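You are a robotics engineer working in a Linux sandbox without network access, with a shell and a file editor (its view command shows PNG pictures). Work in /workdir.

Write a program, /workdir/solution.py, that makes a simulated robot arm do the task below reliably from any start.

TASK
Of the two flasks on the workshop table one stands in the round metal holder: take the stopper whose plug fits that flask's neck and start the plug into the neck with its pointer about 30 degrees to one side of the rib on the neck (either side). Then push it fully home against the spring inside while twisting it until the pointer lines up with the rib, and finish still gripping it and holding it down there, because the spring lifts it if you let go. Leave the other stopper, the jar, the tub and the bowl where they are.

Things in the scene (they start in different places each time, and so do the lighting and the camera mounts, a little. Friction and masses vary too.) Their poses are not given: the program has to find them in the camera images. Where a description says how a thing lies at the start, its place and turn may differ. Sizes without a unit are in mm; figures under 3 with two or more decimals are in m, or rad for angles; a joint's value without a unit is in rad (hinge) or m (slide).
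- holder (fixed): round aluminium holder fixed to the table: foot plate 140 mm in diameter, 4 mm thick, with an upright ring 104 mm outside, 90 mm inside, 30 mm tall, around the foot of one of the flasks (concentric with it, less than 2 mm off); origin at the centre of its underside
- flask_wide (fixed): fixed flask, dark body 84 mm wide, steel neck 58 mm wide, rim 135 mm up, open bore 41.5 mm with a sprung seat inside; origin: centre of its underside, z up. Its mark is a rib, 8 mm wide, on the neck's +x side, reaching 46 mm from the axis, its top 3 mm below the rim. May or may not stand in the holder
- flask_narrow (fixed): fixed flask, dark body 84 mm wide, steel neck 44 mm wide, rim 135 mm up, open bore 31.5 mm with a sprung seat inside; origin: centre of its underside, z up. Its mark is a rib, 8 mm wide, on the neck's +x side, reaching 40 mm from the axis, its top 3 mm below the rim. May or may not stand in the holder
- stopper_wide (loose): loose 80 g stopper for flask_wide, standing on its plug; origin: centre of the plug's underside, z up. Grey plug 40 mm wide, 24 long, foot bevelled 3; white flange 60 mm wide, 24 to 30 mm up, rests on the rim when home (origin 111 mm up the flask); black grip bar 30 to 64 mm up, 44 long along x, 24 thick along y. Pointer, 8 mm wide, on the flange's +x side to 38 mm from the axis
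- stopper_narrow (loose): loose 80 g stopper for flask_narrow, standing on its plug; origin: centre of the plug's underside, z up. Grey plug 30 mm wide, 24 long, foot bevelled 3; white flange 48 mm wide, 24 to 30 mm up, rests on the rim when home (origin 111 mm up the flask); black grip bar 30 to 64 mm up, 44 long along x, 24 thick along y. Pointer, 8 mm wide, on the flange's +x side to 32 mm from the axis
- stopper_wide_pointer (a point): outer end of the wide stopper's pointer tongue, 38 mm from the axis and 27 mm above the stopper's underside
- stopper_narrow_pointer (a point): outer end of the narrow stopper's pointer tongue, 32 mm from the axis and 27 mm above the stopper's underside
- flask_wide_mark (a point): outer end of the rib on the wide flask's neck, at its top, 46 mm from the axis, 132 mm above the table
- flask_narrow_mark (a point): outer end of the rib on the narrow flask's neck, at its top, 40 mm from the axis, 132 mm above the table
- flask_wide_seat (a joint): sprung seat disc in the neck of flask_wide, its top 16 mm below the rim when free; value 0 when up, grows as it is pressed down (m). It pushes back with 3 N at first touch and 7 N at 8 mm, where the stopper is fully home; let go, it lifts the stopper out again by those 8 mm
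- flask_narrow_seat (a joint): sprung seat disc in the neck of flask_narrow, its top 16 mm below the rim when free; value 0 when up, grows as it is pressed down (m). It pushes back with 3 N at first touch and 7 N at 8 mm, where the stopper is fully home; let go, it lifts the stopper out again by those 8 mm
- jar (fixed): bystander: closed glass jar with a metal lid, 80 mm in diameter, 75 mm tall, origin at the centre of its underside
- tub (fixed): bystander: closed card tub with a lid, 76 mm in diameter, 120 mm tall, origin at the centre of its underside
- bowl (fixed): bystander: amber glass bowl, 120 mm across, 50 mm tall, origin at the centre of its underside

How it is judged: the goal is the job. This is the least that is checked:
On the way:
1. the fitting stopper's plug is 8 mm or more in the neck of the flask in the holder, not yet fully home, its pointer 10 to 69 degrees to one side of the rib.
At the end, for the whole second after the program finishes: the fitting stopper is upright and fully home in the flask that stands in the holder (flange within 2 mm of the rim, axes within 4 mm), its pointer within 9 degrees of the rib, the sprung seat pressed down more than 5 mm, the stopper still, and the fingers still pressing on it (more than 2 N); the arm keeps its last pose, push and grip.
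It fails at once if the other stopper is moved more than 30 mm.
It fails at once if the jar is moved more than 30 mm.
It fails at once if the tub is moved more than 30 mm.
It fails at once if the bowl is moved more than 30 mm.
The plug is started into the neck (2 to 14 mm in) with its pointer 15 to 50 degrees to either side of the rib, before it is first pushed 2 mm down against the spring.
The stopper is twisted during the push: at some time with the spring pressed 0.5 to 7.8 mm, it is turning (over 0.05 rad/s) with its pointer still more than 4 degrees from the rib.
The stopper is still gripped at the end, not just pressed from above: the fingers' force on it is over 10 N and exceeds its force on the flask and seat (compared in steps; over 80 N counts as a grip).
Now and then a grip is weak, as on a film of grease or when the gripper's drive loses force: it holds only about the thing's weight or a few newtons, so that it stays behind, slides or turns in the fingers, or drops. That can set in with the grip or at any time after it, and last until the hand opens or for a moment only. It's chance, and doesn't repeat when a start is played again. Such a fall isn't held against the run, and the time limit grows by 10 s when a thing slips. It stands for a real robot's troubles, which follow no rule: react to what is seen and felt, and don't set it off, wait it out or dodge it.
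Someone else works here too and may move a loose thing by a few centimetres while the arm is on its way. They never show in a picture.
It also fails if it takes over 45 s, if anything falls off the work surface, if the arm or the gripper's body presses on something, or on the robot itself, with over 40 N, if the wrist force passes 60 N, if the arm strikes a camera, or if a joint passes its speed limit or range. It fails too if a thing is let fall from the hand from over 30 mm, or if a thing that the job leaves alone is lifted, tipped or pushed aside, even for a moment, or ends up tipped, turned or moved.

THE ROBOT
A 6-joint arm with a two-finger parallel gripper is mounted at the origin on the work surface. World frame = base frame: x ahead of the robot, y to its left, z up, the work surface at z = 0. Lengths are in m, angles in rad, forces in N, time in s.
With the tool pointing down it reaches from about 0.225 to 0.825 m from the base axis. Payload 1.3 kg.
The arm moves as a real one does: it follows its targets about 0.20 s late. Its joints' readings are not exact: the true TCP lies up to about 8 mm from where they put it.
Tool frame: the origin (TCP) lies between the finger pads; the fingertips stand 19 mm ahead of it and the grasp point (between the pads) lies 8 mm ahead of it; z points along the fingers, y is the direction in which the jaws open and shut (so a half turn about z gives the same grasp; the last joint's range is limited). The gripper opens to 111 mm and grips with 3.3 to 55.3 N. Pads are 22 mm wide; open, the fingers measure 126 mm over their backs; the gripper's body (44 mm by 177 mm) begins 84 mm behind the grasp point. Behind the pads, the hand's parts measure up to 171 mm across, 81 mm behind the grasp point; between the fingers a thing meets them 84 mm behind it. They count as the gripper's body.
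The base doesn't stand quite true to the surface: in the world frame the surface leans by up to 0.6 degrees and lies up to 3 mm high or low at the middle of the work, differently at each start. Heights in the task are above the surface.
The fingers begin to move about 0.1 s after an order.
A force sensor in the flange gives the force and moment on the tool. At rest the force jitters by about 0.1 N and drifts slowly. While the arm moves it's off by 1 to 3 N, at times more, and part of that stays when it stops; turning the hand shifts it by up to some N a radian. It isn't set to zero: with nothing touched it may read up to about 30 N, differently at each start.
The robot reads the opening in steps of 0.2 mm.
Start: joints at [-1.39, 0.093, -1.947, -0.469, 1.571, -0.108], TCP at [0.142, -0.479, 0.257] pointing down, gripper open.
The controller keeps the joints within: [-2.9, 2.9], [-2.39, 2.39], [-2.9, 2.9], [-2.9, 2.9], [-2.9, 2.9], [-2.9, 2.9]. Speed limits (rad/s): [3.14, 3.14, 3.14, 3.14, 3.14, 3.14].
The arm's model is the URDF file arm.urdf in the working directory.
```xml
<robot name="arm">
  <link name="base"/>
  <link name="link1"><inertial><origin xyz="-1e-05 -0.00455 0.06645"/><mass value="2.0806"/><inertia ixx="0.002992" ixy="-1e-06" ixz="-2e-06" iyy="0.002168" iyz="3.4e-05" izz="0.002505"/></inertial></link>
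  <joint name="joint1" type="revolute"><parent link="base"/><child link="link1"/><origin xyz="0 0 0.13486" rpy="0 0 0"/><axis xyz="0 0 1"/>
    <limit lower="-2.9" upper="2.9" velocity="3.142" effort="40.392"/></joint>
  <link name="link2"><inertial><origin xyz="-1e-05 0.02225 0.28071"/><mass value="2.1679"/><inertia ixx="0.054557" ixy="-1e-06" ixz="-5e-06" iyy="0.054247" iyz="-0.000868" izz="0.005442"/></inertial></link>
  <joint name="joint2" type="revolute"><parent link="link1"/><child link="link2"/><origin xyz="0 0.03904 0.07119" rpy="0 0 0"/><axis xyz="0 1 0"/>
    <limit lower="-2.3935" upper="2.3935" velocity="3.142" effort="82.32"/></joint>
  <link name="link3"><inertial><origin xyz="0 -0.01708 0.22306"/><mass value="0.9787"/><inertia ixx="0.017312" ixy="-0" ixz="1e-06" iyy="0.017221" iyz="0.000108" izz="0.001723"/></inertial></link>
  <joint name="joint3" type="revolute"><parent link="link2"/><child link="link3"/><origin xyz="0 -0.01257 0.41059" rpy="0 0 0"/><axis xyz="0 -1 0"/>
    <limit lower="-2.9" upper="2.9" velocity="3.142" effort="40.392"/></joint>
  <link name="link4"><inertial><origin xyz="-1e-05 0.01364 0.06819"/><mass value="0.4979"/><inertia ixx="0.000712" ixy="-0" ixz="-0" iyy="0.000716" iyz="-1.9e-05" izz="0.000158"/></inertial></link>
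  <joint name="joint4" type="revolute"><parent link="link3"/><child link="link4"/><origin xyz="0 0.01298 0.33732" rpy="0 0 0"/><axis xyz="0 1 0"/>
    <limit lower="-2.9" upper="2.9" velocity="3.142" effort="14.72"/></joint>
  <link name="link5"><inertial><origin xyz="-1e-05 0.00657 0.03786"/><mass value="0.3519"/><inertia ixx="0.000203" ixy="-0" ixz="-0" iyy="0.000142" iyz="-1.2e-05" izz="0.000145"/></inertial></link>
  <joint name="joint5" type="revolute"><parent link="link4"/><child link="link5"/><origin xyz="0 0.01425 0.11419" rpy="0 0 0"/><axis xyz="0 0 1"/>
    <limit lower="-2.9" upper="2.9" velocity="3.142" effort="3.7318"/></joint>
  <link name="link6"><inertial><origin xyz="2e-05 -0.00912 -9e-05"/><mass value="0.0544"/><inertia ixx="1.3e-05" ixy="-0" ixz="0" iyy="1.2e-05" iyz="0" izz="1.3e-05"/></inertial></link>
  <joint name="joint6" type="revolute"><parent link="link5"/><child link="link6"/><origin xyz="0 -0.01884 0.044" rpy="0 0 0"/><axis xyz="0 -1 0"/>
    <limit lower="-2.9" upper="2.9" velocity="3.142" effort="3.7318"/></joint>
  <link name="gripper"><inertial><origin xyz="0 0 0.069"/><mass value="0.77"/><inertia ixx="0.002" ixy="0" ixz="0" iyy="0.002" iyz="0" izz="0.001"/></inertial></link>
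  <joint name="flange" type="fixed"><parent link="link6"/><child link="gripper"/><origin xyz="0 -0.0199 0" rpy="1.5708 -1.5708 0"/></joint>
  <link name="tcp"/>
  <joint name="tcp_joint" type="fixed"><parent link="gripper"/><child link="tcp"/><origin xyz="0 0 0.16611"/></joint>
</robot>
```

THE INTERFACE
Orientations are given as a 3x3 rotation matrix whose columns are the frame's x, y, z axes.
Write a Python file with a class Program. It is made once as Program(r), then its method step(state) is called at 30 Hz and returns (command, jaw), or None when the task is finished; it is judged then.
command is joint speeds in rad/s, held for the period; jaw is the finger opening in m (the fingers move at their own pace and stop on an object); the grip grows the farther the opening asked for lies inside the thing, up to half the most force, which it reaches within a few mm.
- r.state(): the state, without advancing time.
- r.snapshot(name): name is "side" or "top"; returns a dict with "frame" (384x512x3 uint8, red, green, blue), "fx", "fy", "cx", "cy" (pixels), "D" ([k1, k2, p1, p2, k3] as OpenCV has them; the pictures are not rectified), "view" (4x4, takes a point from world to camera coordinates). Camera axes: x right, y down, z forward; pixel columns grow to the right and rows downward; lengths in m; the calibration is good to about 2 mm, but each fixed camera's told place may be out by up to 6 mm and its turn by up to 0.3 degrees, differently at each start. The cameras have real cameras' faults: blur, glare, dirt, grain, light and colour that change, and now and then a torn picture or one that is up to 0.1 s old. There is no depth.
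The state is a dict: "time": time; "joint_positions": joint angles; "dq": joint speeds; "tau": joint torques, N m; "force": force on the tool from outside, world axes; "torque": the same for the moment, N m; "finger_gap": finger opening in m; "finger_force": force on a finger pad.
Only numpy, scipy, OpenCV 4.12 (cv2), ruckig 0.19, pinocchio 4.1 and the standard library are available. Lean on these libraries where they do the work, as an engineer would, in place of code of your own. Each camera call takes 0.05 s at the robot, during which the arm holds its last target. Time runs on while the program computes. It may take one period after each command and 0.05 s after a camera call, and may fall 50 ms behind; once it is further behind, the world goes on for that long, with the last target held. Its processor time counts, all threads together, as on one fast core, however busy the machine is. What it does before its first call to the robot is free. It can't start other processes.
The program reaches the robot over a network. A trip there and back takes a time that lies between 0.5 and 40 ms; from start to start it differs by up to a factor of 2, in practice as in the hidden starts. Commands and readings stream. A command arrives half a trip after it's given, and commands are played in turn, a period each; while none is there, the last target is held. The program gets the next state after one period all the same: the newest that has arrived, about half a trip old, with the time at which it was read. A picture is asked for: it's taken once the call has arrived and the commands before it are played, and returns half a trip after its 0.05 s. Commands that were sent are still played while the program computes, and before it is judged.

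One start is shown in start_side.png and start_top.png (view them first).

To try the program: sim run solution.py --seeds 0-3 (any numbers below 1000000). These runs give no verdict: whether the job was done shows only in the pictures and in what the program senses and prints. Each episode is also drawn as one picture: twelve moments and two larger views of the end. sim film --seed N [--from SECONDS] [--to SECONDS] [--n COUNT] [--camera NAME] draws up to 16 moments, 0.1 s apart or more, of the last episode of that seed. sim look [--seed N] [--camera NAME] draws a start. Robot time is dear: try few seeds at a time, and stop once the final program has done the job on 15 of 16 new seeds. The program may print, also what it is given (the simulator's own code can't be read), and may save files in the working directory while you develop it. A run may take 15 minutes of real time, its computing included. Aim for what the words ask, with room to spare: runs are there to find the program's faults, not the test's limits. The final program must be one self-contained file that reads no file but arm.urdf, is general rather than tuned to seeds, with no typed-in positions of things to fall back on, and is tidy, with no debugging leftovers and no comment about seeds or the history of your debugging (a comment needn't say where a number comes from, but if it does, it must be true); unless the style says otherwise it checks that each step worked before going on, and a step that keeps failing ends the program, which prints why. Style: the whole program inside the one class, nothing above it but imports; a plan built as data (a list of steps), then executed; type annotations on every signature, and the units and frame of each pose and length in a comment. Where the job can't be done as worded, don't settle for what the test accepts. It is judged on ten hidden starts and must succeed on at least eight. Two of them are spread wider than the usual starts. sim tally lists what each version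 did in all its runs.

```bash
cd /workdir; ls -la; sim --help; sim run --help; nproc; python3 -V
```

View /workdir/start_side.png

View /workdir/start_top.png

```text
total 492
drwxr-xr-x  3 agent agent   4096 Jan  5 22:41 .
drwxr-xr-x 23 root  root    4096 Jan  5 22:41 ..
-rw-r--r--  1 agent agent   3042 Jan  1  1970 arm.urdf
drwxr-xr-x  2 agent agent   4096 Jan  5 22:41 pics
-rw-r--r--  1 agent agent 198036 Jan  1  1970 start_side.png
-rw-r--r--  1 agent agent 285877 Jan  1  1970 start_top.png
usage: sim [-h] {run,look,film,tally} ...

positional arguments:
  {run,look,film,tally}

options:
  -h, --help            show this help message and exit
usage: sim run [-h] [--seeds SEEDS] [--film] program

positional arguments:
  program

options:
  -h, --help     show this help message and exit
  --seeds SEEDS
  --film
4
Python 3.13.15
```

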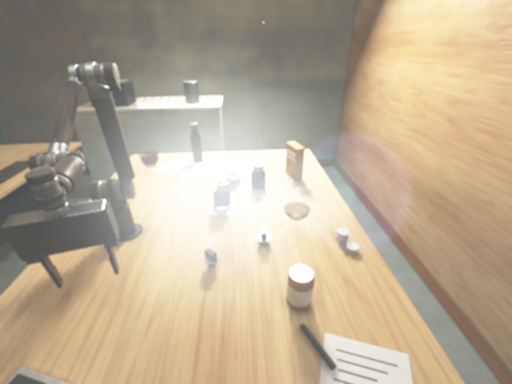

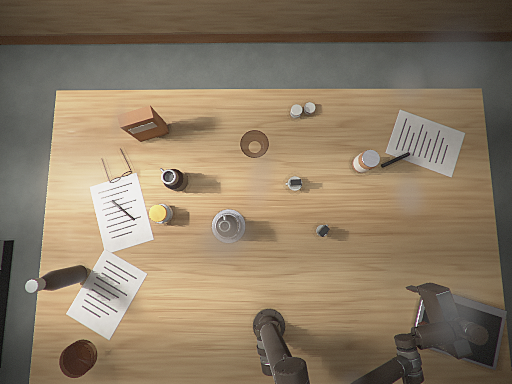

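```bash
cd /workdir; ls pics; sim look --help; sim film --help; sim tally; mkdir -p data
cat > cap.py <<'E'
import numpy as np, pickle, time, os
class Program:
    def __init__(s,r):
        s.r=r; d={'top':[],'side':[]}
        for i in range(8):
            for c in d: d[c].append(r.snapshot(c))
        d['st']=r.state()
        n=len(os.listdir('data'))
        key='%08x'%(abs(hash(d['top'][0]['view'].tobytes()))%2**32)
        pickle.dump(d,open('data/cap_%s.pkl'%key,'wb'))
        print(key,d['st'])
        for c in ('top','side'):
            print({k:v for k,v in d[c][0].items() if k!='frame'}, np.linalg.inv(d[c][0]['view'])[:3,3])
    def step(s,st): return None
E
time sim run cap.py --seeds 0-1; ls data pics
```

```text
usage: sim look [-h] [--seed SEED] [--camera CAMERA]

options:
  -h, --help       show this help message and exit
  --seed SEED
  --camera CAMERA
usage: sim film [-h] [--seed SEED] [--from START] [--to STOP] [--n N]
                [--camera CAMERA]

options:
  -h, --help       show this help message and exit
  --seed SEED
  --from START
  --to STOP
  --n N
  --camera CAMERA
no runs yet
seed 0: ran (2.12 s)
  peaks (forces smoothed over 0.04 s; joint_speed as a share of its limit): {'wrist_N': 1.97, 'joint_speed': 0.02}
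  printed:
    ee7732b6 {'time': 0.8167, 'joint_positions': array([-1.38868558,  0.10480344, -1.95494501, -0.45812003,  1.56911264,
           -0.10759299]), 'dq': array([-2.97437805e-06, -1.48856748e-06,  5.99193375e-04, -3.60853590e-03,
           -8.72531805e-04, -4.49148415e-04]), 'tau': array([-9.87035965e-03, -1.06289152e+01,  8.04642189e+00, -1.79519890e+00,
           -5.76510528e-04,  1.46031283e-02]), 'force': array([ 2.23198104,  4.87234747, -8.8942613 ]), 'torque': array([ 0.19624276, -0.01964922,  0.02299718]), 'finger_force': 0.0, 'finger_gap': 0.111163}
    {'fx': 292.944, 'fy': 292.98400000000004, 'cx': 257.092, 'cy': 187.996, 'D': array([-0.03299,  0.0374 ,  0.00034, -0.00014, -0.01302]), 'view': array([[-0.00730804, -0.99996625, -0.00375378,  0.04200258],
           [-0.9861258 ,  0.00782935, -0.16581498,  0.57384269],
           [ 0.16583878,  0.00248992, -0.98614974,  1.15086416],
           [ 0.        ,  0.        ,  0.        ,  1.        ]])} [0.37533013 0.03464279 1.23023377]
    {'fx': 267.4285714285714, 'fy': 267.4285714285714, 'cx': 257.1, 'cy': 196.29999999999998, 'D': array([-0.0298,  0.    ,  0.    ,  0.    ,  0.    ]), 'view': array([[ 0.99822667, -0.05905351,  0.00749709, -0.56415738],
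           [-0.02285042, -0.49642627, -0.86777809,  0.12301804],
           [ 0.05496709,  0.86606792, -0.49689534,  1.12601175],
           [ 0.        ,  0.        ,  0.        ,  1.        ]])} [ 0.50407436 -0.94744874  0.67049189]
seed 1: ran (2.11 s)
  peaks (forces smoothed over 0.04 s; joint_speed as a share of its limit): {'wrist_N': 0.03, 'joint_speed': 0.0}
  printed:
    794eae3c {'time': 0.8083, 'joint_positions': array([-1.39385637,  0.0927834 , -1.95405196, -0.45956167,  1.56575602,
           -0.10760087]), 'dq': array([-6.58036251e-04,  2.28239333e-04,  3.22612534e-04, -8.04145131e-04,
           -6.51061099e-05,  5.64673458e-04]), 'tau': array([ 9.34161613e-02, -1.64886493e+01,  7.92176800e+00, -1.55923643e+00,
            4.87532449e-03, -1.63109747e-02]), 'force': array([ 0.26536761, -4.44176229, -1.73392086]), 'torque': array([0.00218134, 0.01071804, 0.01758563]), 'finger_force': 0.0, 'finger_gap': 0.111163}
    {'fx': 292.944, 'fy': 292.98400000000004, 'cx': 257.092, 'cy': 187.996, 'D': array([-0.03299,  0.0374 ,  0.00034, -0.00014, -0.01302]), 'view': array([[-1.99188178e-02, -9.99795368e-01, -3.53032424e-03,
             6.44797896e-02],
           [-9.85873120e-01,  2.02285459e-02, -1.66267851e-01,
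             5.69552686e-01],
           [ 1.66305240e-01,  1.68592751e-04, -9.86074307e-01,
             1.17151920e+00],
           [ 0.00000000e+00,  0.00000000e+00,  0.00000000e+00,
             1.00000000e+00]])} [0.36796126 0.05274786 1.25013092]
    {'fx': 267.4285714285714, 'fy': 267.4285714285714, 'cx': 257.1, 'cy': 196.29999999999998, 'D': array([-0.0298,  0.    ,  0.    ,  0.    ,  0.    ]), 'view': array([[ 0.99652305, -0.07673298, -0.0324631 , -0.55638628],
           [-0.06727839, -0.51125907, -0.85678923,  0.14927943],
           [ 0.04914694,  0.85599429, -0.51464392,  1.12456643],
           [ 0.        ,  0.        ,  0.        ,  1.        ]])} [ 0.50922603 -0.92899515  0.68859026]
2 run
data:
cap_794eae3c.pkl
cap_ee7732b6.pkl

pics:

real	0m4.900s
user	0m0.021s
sys	0m0.008s
```

```bash
cd /workdir; sim run cap.py --seeds 2-23 > cap.log; grep -A3 '^seed' cap.log | grep -oE '^seed [0-9]+|^    [0-9a-f]{8} ' | paste - - | while read a n k; do mv data/cap_$k.pkl data/s$n.pkl; done; mv data/cap_ee7732b6.pkl data/s0.pkl; mv data/cap_794eae3c.pkl data/s1.pkl; ls data pics; sim tally
cat > mont.py <<'E'
import pickle,cv2,numpy as np,sys
for cam in ('top','side'):
  for b in range(2):
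    ims=[]
    for s in range(b*12,b*12+12):
        d=pickle.load(open(f'data/s{s}.pkl','rb'))
        im=d[cam][0]['frame'][:,:,::-1].copy()
        cv2.putText(im,str(s),(5,20),0,.7,(0,0,255),2); ims.append(im)
    cv2.imwrite(f'm_{cam}{b}.png',np.vstack([np.hstack(ims[i*4:i*4+4]) for i in range(3)]))
E
python3 mont.py
```

View /workdir/m_top0.png

View /workdir/m_side0.png

```text
data:
s0.pkl
s1.pkl
s10.pkl
s11.pkl
s12.pkl
s13.pkl
s14.pkl
s15.pkl
s16.pkl
s17.pkl
s18.pkl
s19.pkl
s2.pkl
s20.pkl
s21.pkl
s22.pkl
s23.pkl
s3.pkl
s4.pkl
s5.pkl
s6.pkl
s7.pkl
s8.pkl
s9.pkl

pics:
version 1, cap.py: 24 runs, on seeds 0-23; peak wrist force 2 N, highest fall 0 mm
The program as it stands hasn't run.
```

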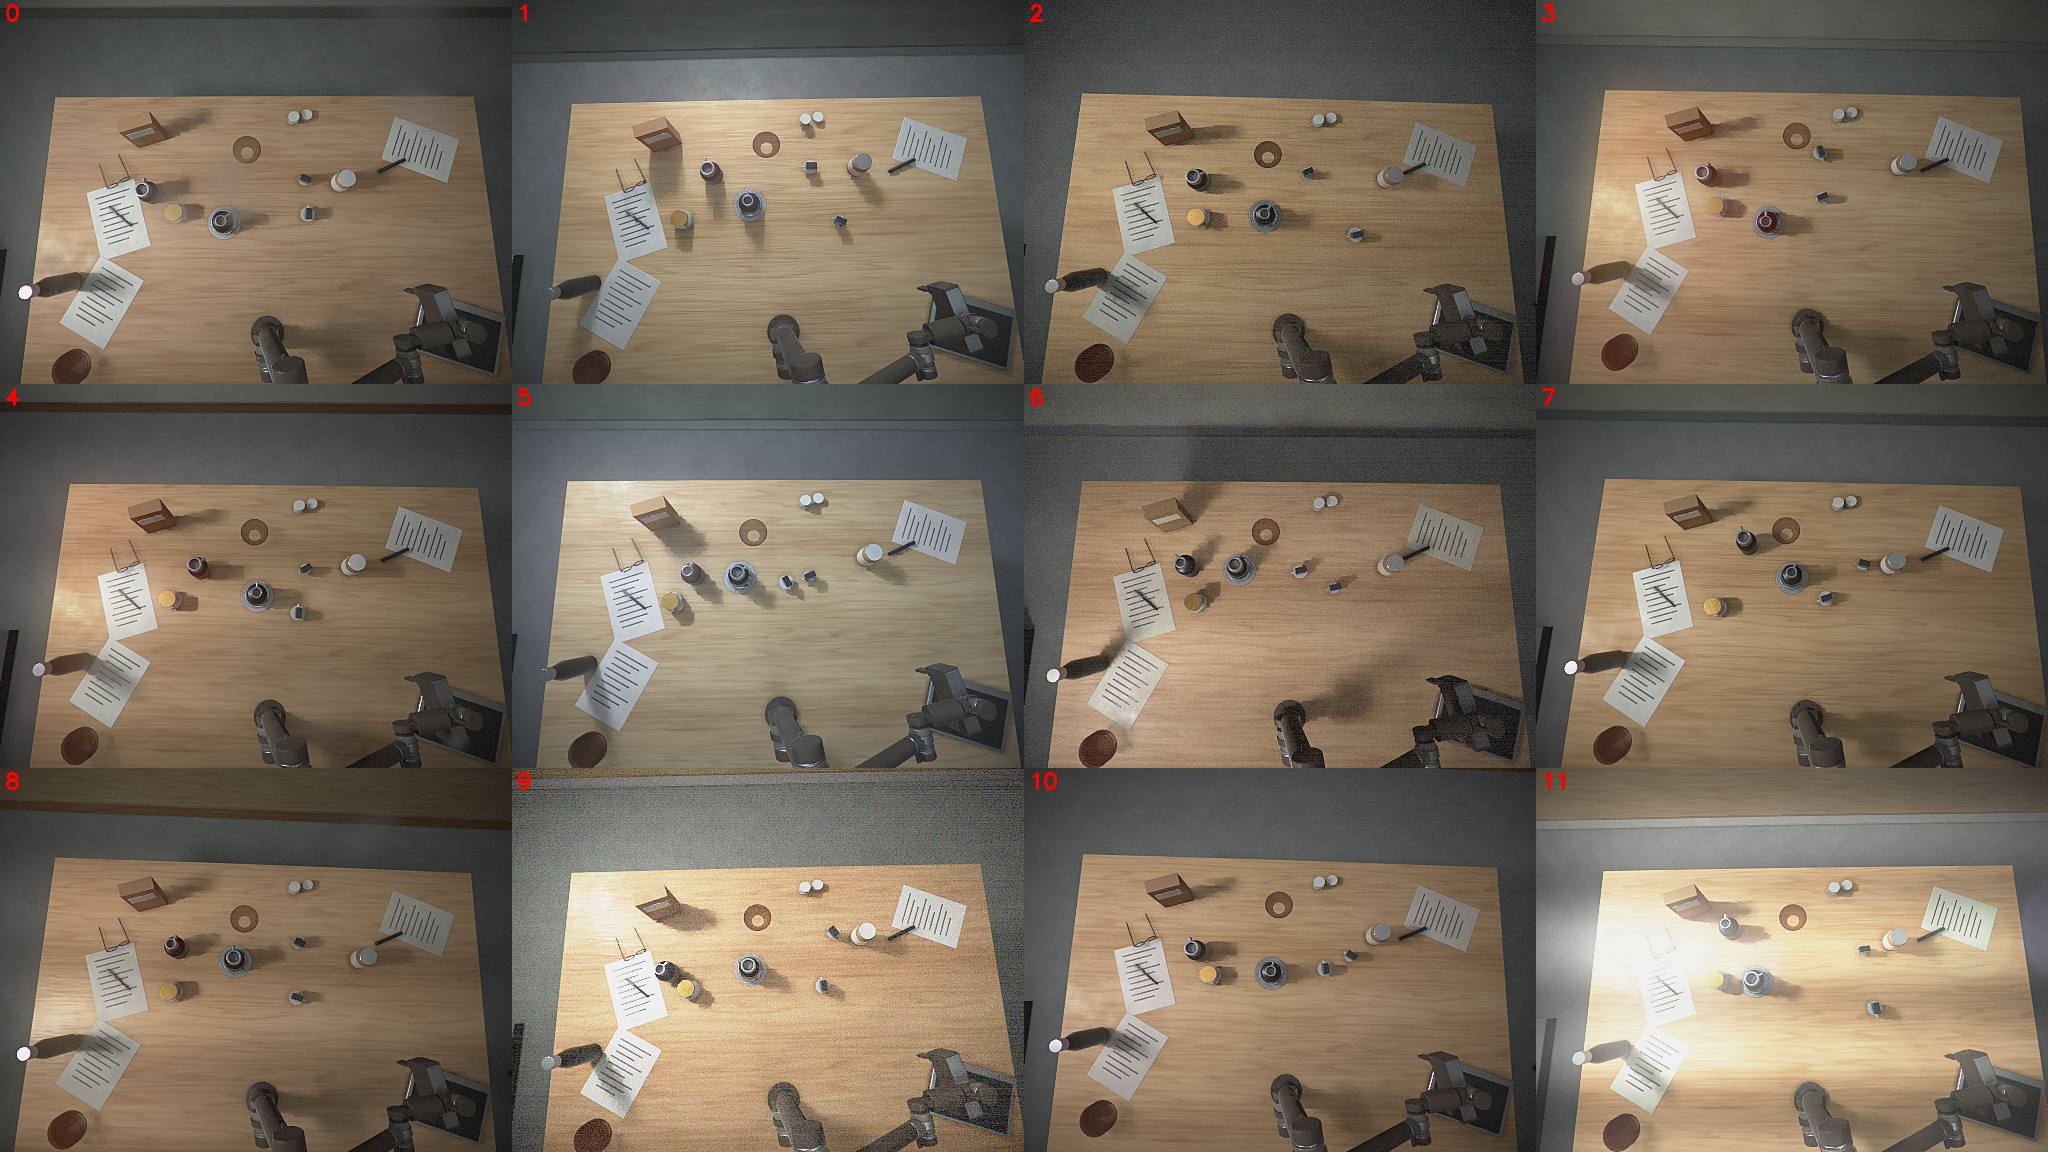

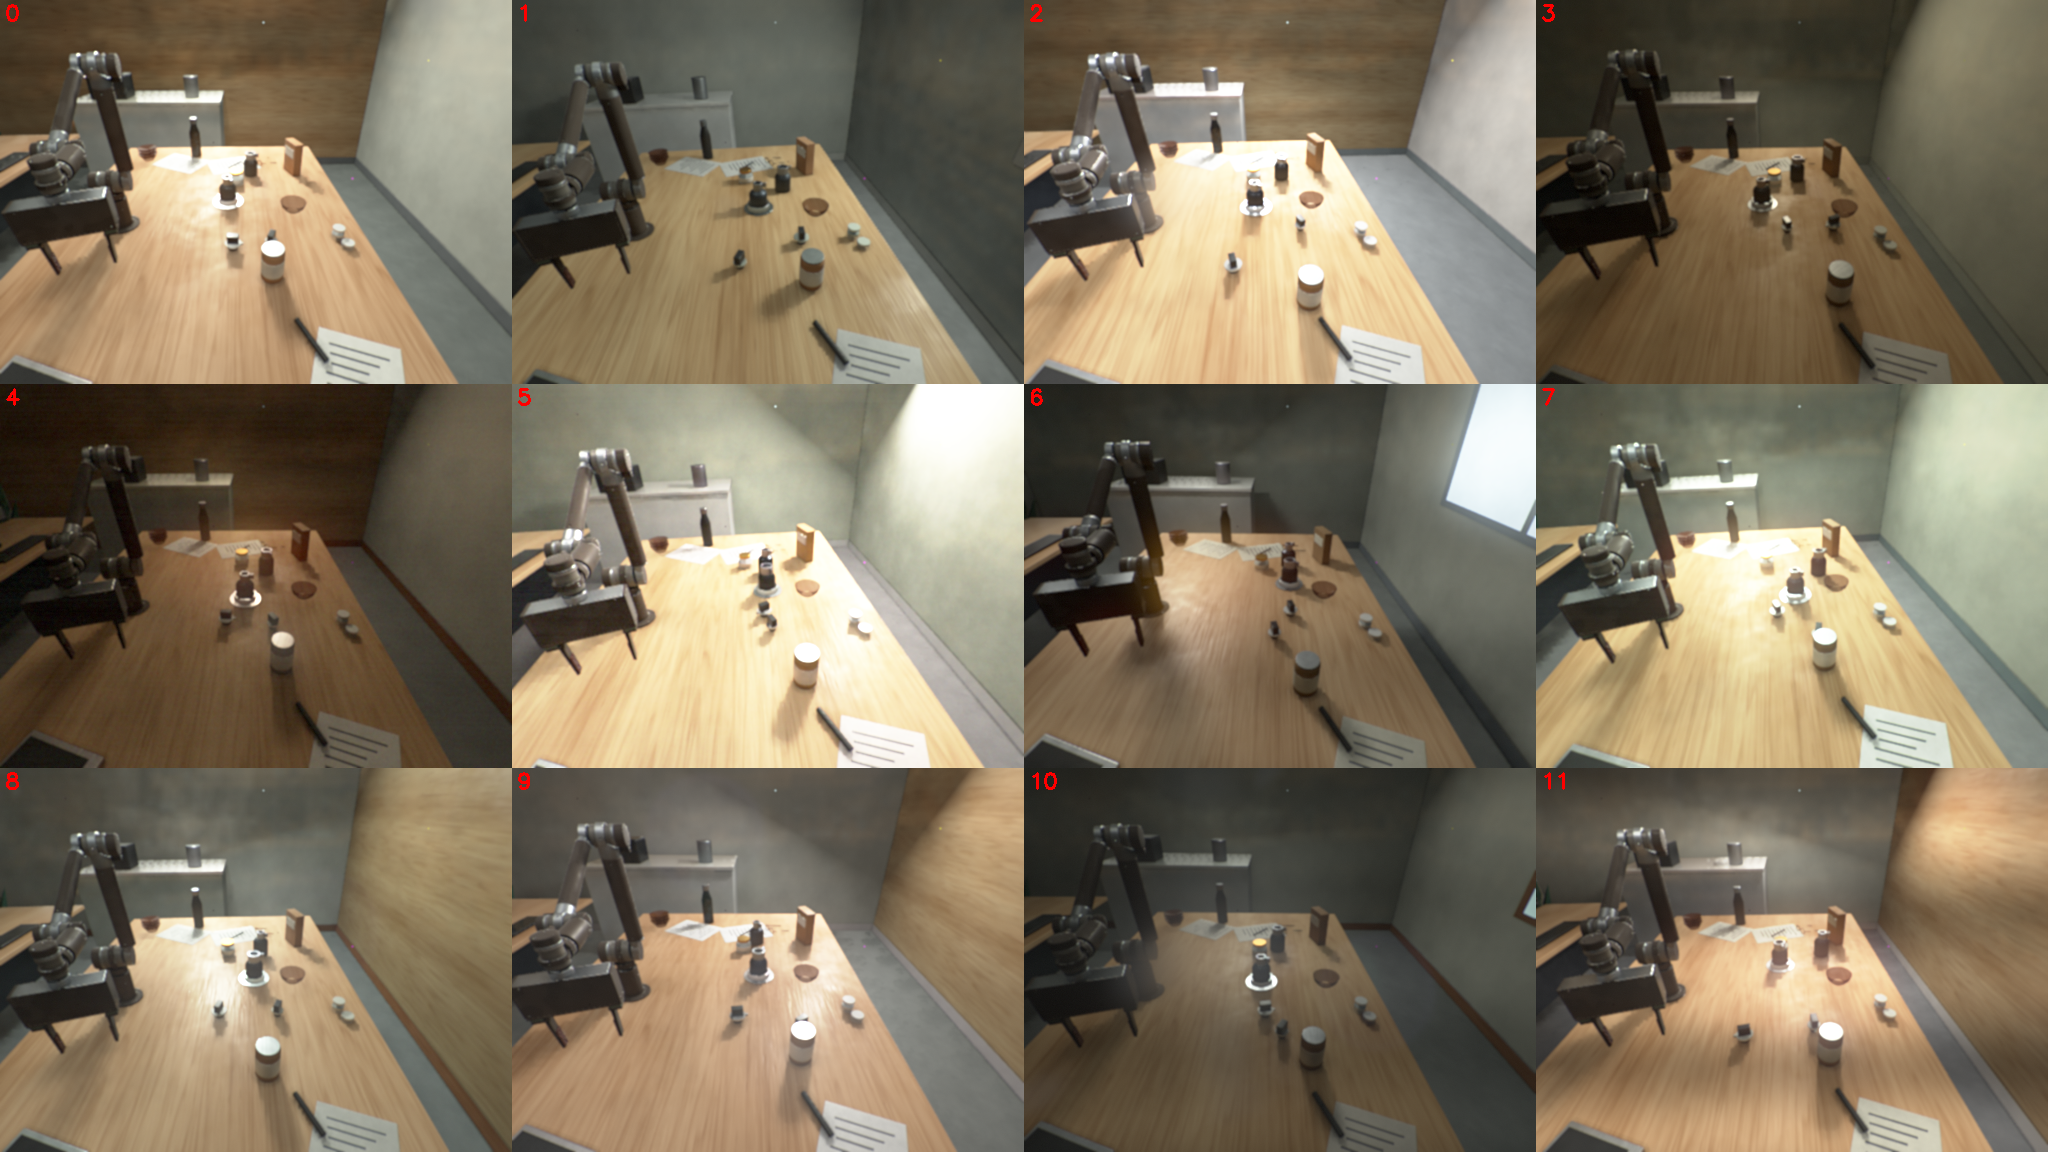

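```bash
cd /workdir; cat > zoom.py <<'E'
import pickle,cv2,numpy as np,sys
for b in range(4):
    ims=[]
    for s in range(b*6,b*6+6):
        d=pickle.load(open(f'data/s{s}.pkl','rb'))
        F=np.array([x['frame'] for x in d['top']],np.float32)
        g=F.mean(3)
        sh=[cv2.phaseCorrelate(g[0,100:300,100:400].copy(),x[100:300,100:400].copy())[0] for x in g]
        print(s,g[:,130:250,120:380].mean((1,2)).round(1),g[:,130:250,120:380].std(0).mean().round(1),np.abs(sh).max().round(2))
        im=F.mean(0)[135:255,125:365,::-1]
        im=np.clip(im*min(230/np.percentile(im,99.5),2),0,255).astype(np.uint8)
        im=cv2.resize(im,None,fx=4.2,fy=4.2,interpolation=cv2.INTER_CUBIC)
        cv2.putText(im,str(s),(5,20),0,.7,(0,0,255),2); ims.append(im)
    cv2.imwrite(f'z{b}.png',np.vstack([np.hstack(ims[i*2:i*2+2]) for i in range(3)]))
E
python3 zoom.py
```

View /workdir/z0.png

View /workdir/m_top1.png

```text
0 [125.3 125.3 125.3 125.3 125.3 125.3 125.3 125.3] 1.1 0.01
1 [143.1 143.1 143.1 143.1 143.1 143.1 143.1 143.1] 1.1 0.01
2 [116.  116.4 116.7 116.2 116.  116.  116.3 116.6] 4.5 0.02
3 [124.7 124.6 124.6 124.7 124.7 124.7 124.6 124.6] 1.5 0.01
4 [120.2 121.  120.9 120.  119.5 120.  120.8 121. ] 3.5 0.02
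5 [152.5 152.5 152.5 152.5 152.5 152.5 152.5 152.5] 1.0 0.01
6 [125.8 124.7 124.9 125.7 126.3 126.  125.  125. ] 5.1 0.03
7 [122.3 122.1 122.  122.1 122.2 122.3 122.2 122.1] 1.2 0.01
8 [113.1 112.3 111.  110.8 111.9 113.  112.7 111.3] 4.9 0.01
9 [176.3 176.  176.1 176.2 176.1 176.1 176.3 176.2] 6.8 0.05
10 [130.2 130.3 130.3 130.3 130.3 130.3 130.3 130.3] 1.5 0.02
11 [195.1 193.3 196.1 199.7 200.1 196.5 193.3 194.9] 13.3 0.03
12 [128.3 128.3 128.3 128.3 128.3 128.3 128.3 128.3] 1.7 0.01
13 [117.8 117.9 117.8 117.9 117.9 117.8 117.8 117.8] 4.4 0.04
14 [133.7 136.6 138.6 136.9 133.8 133.2 135.6 138.3] 11.2 0.01
15 [121.5 121.5 121.5 121.5 121.5 121.5 121.5 121.5] 1.4 0.02
16 [128.8 128.8 128.7 128.8 128.7 128.8 128.7 128.8] 4.4 0.03
17 [131.8 131.3 130.5 130.5 131.2 131.8 131.5 130.7] 3.3 0.02
18 [174.1 174.1 174.1 174.1 174.1 174.1 174.1 174.1] 1.3 0.02
19 [120.4 120.4 120.4 120.4 120.4 120.4 120.4 120.4] 1.1 0.01
20 [124.7 123.1 126.  130.3 130.6 126.1 123.  124.8] 16.7 0.02
21 [129.4 129.4 129.6 129.7 129.7 129.5 129.4 129.5] 1.4 0.01
22 [127.3 125.7 128.  131.4 131.8 128.5 125.7 126.9] 12.5 0.02
23 [118.7 118.7 118.7 118.7 118.7 118.7 118.7 118.7] 1.1 0.01
```

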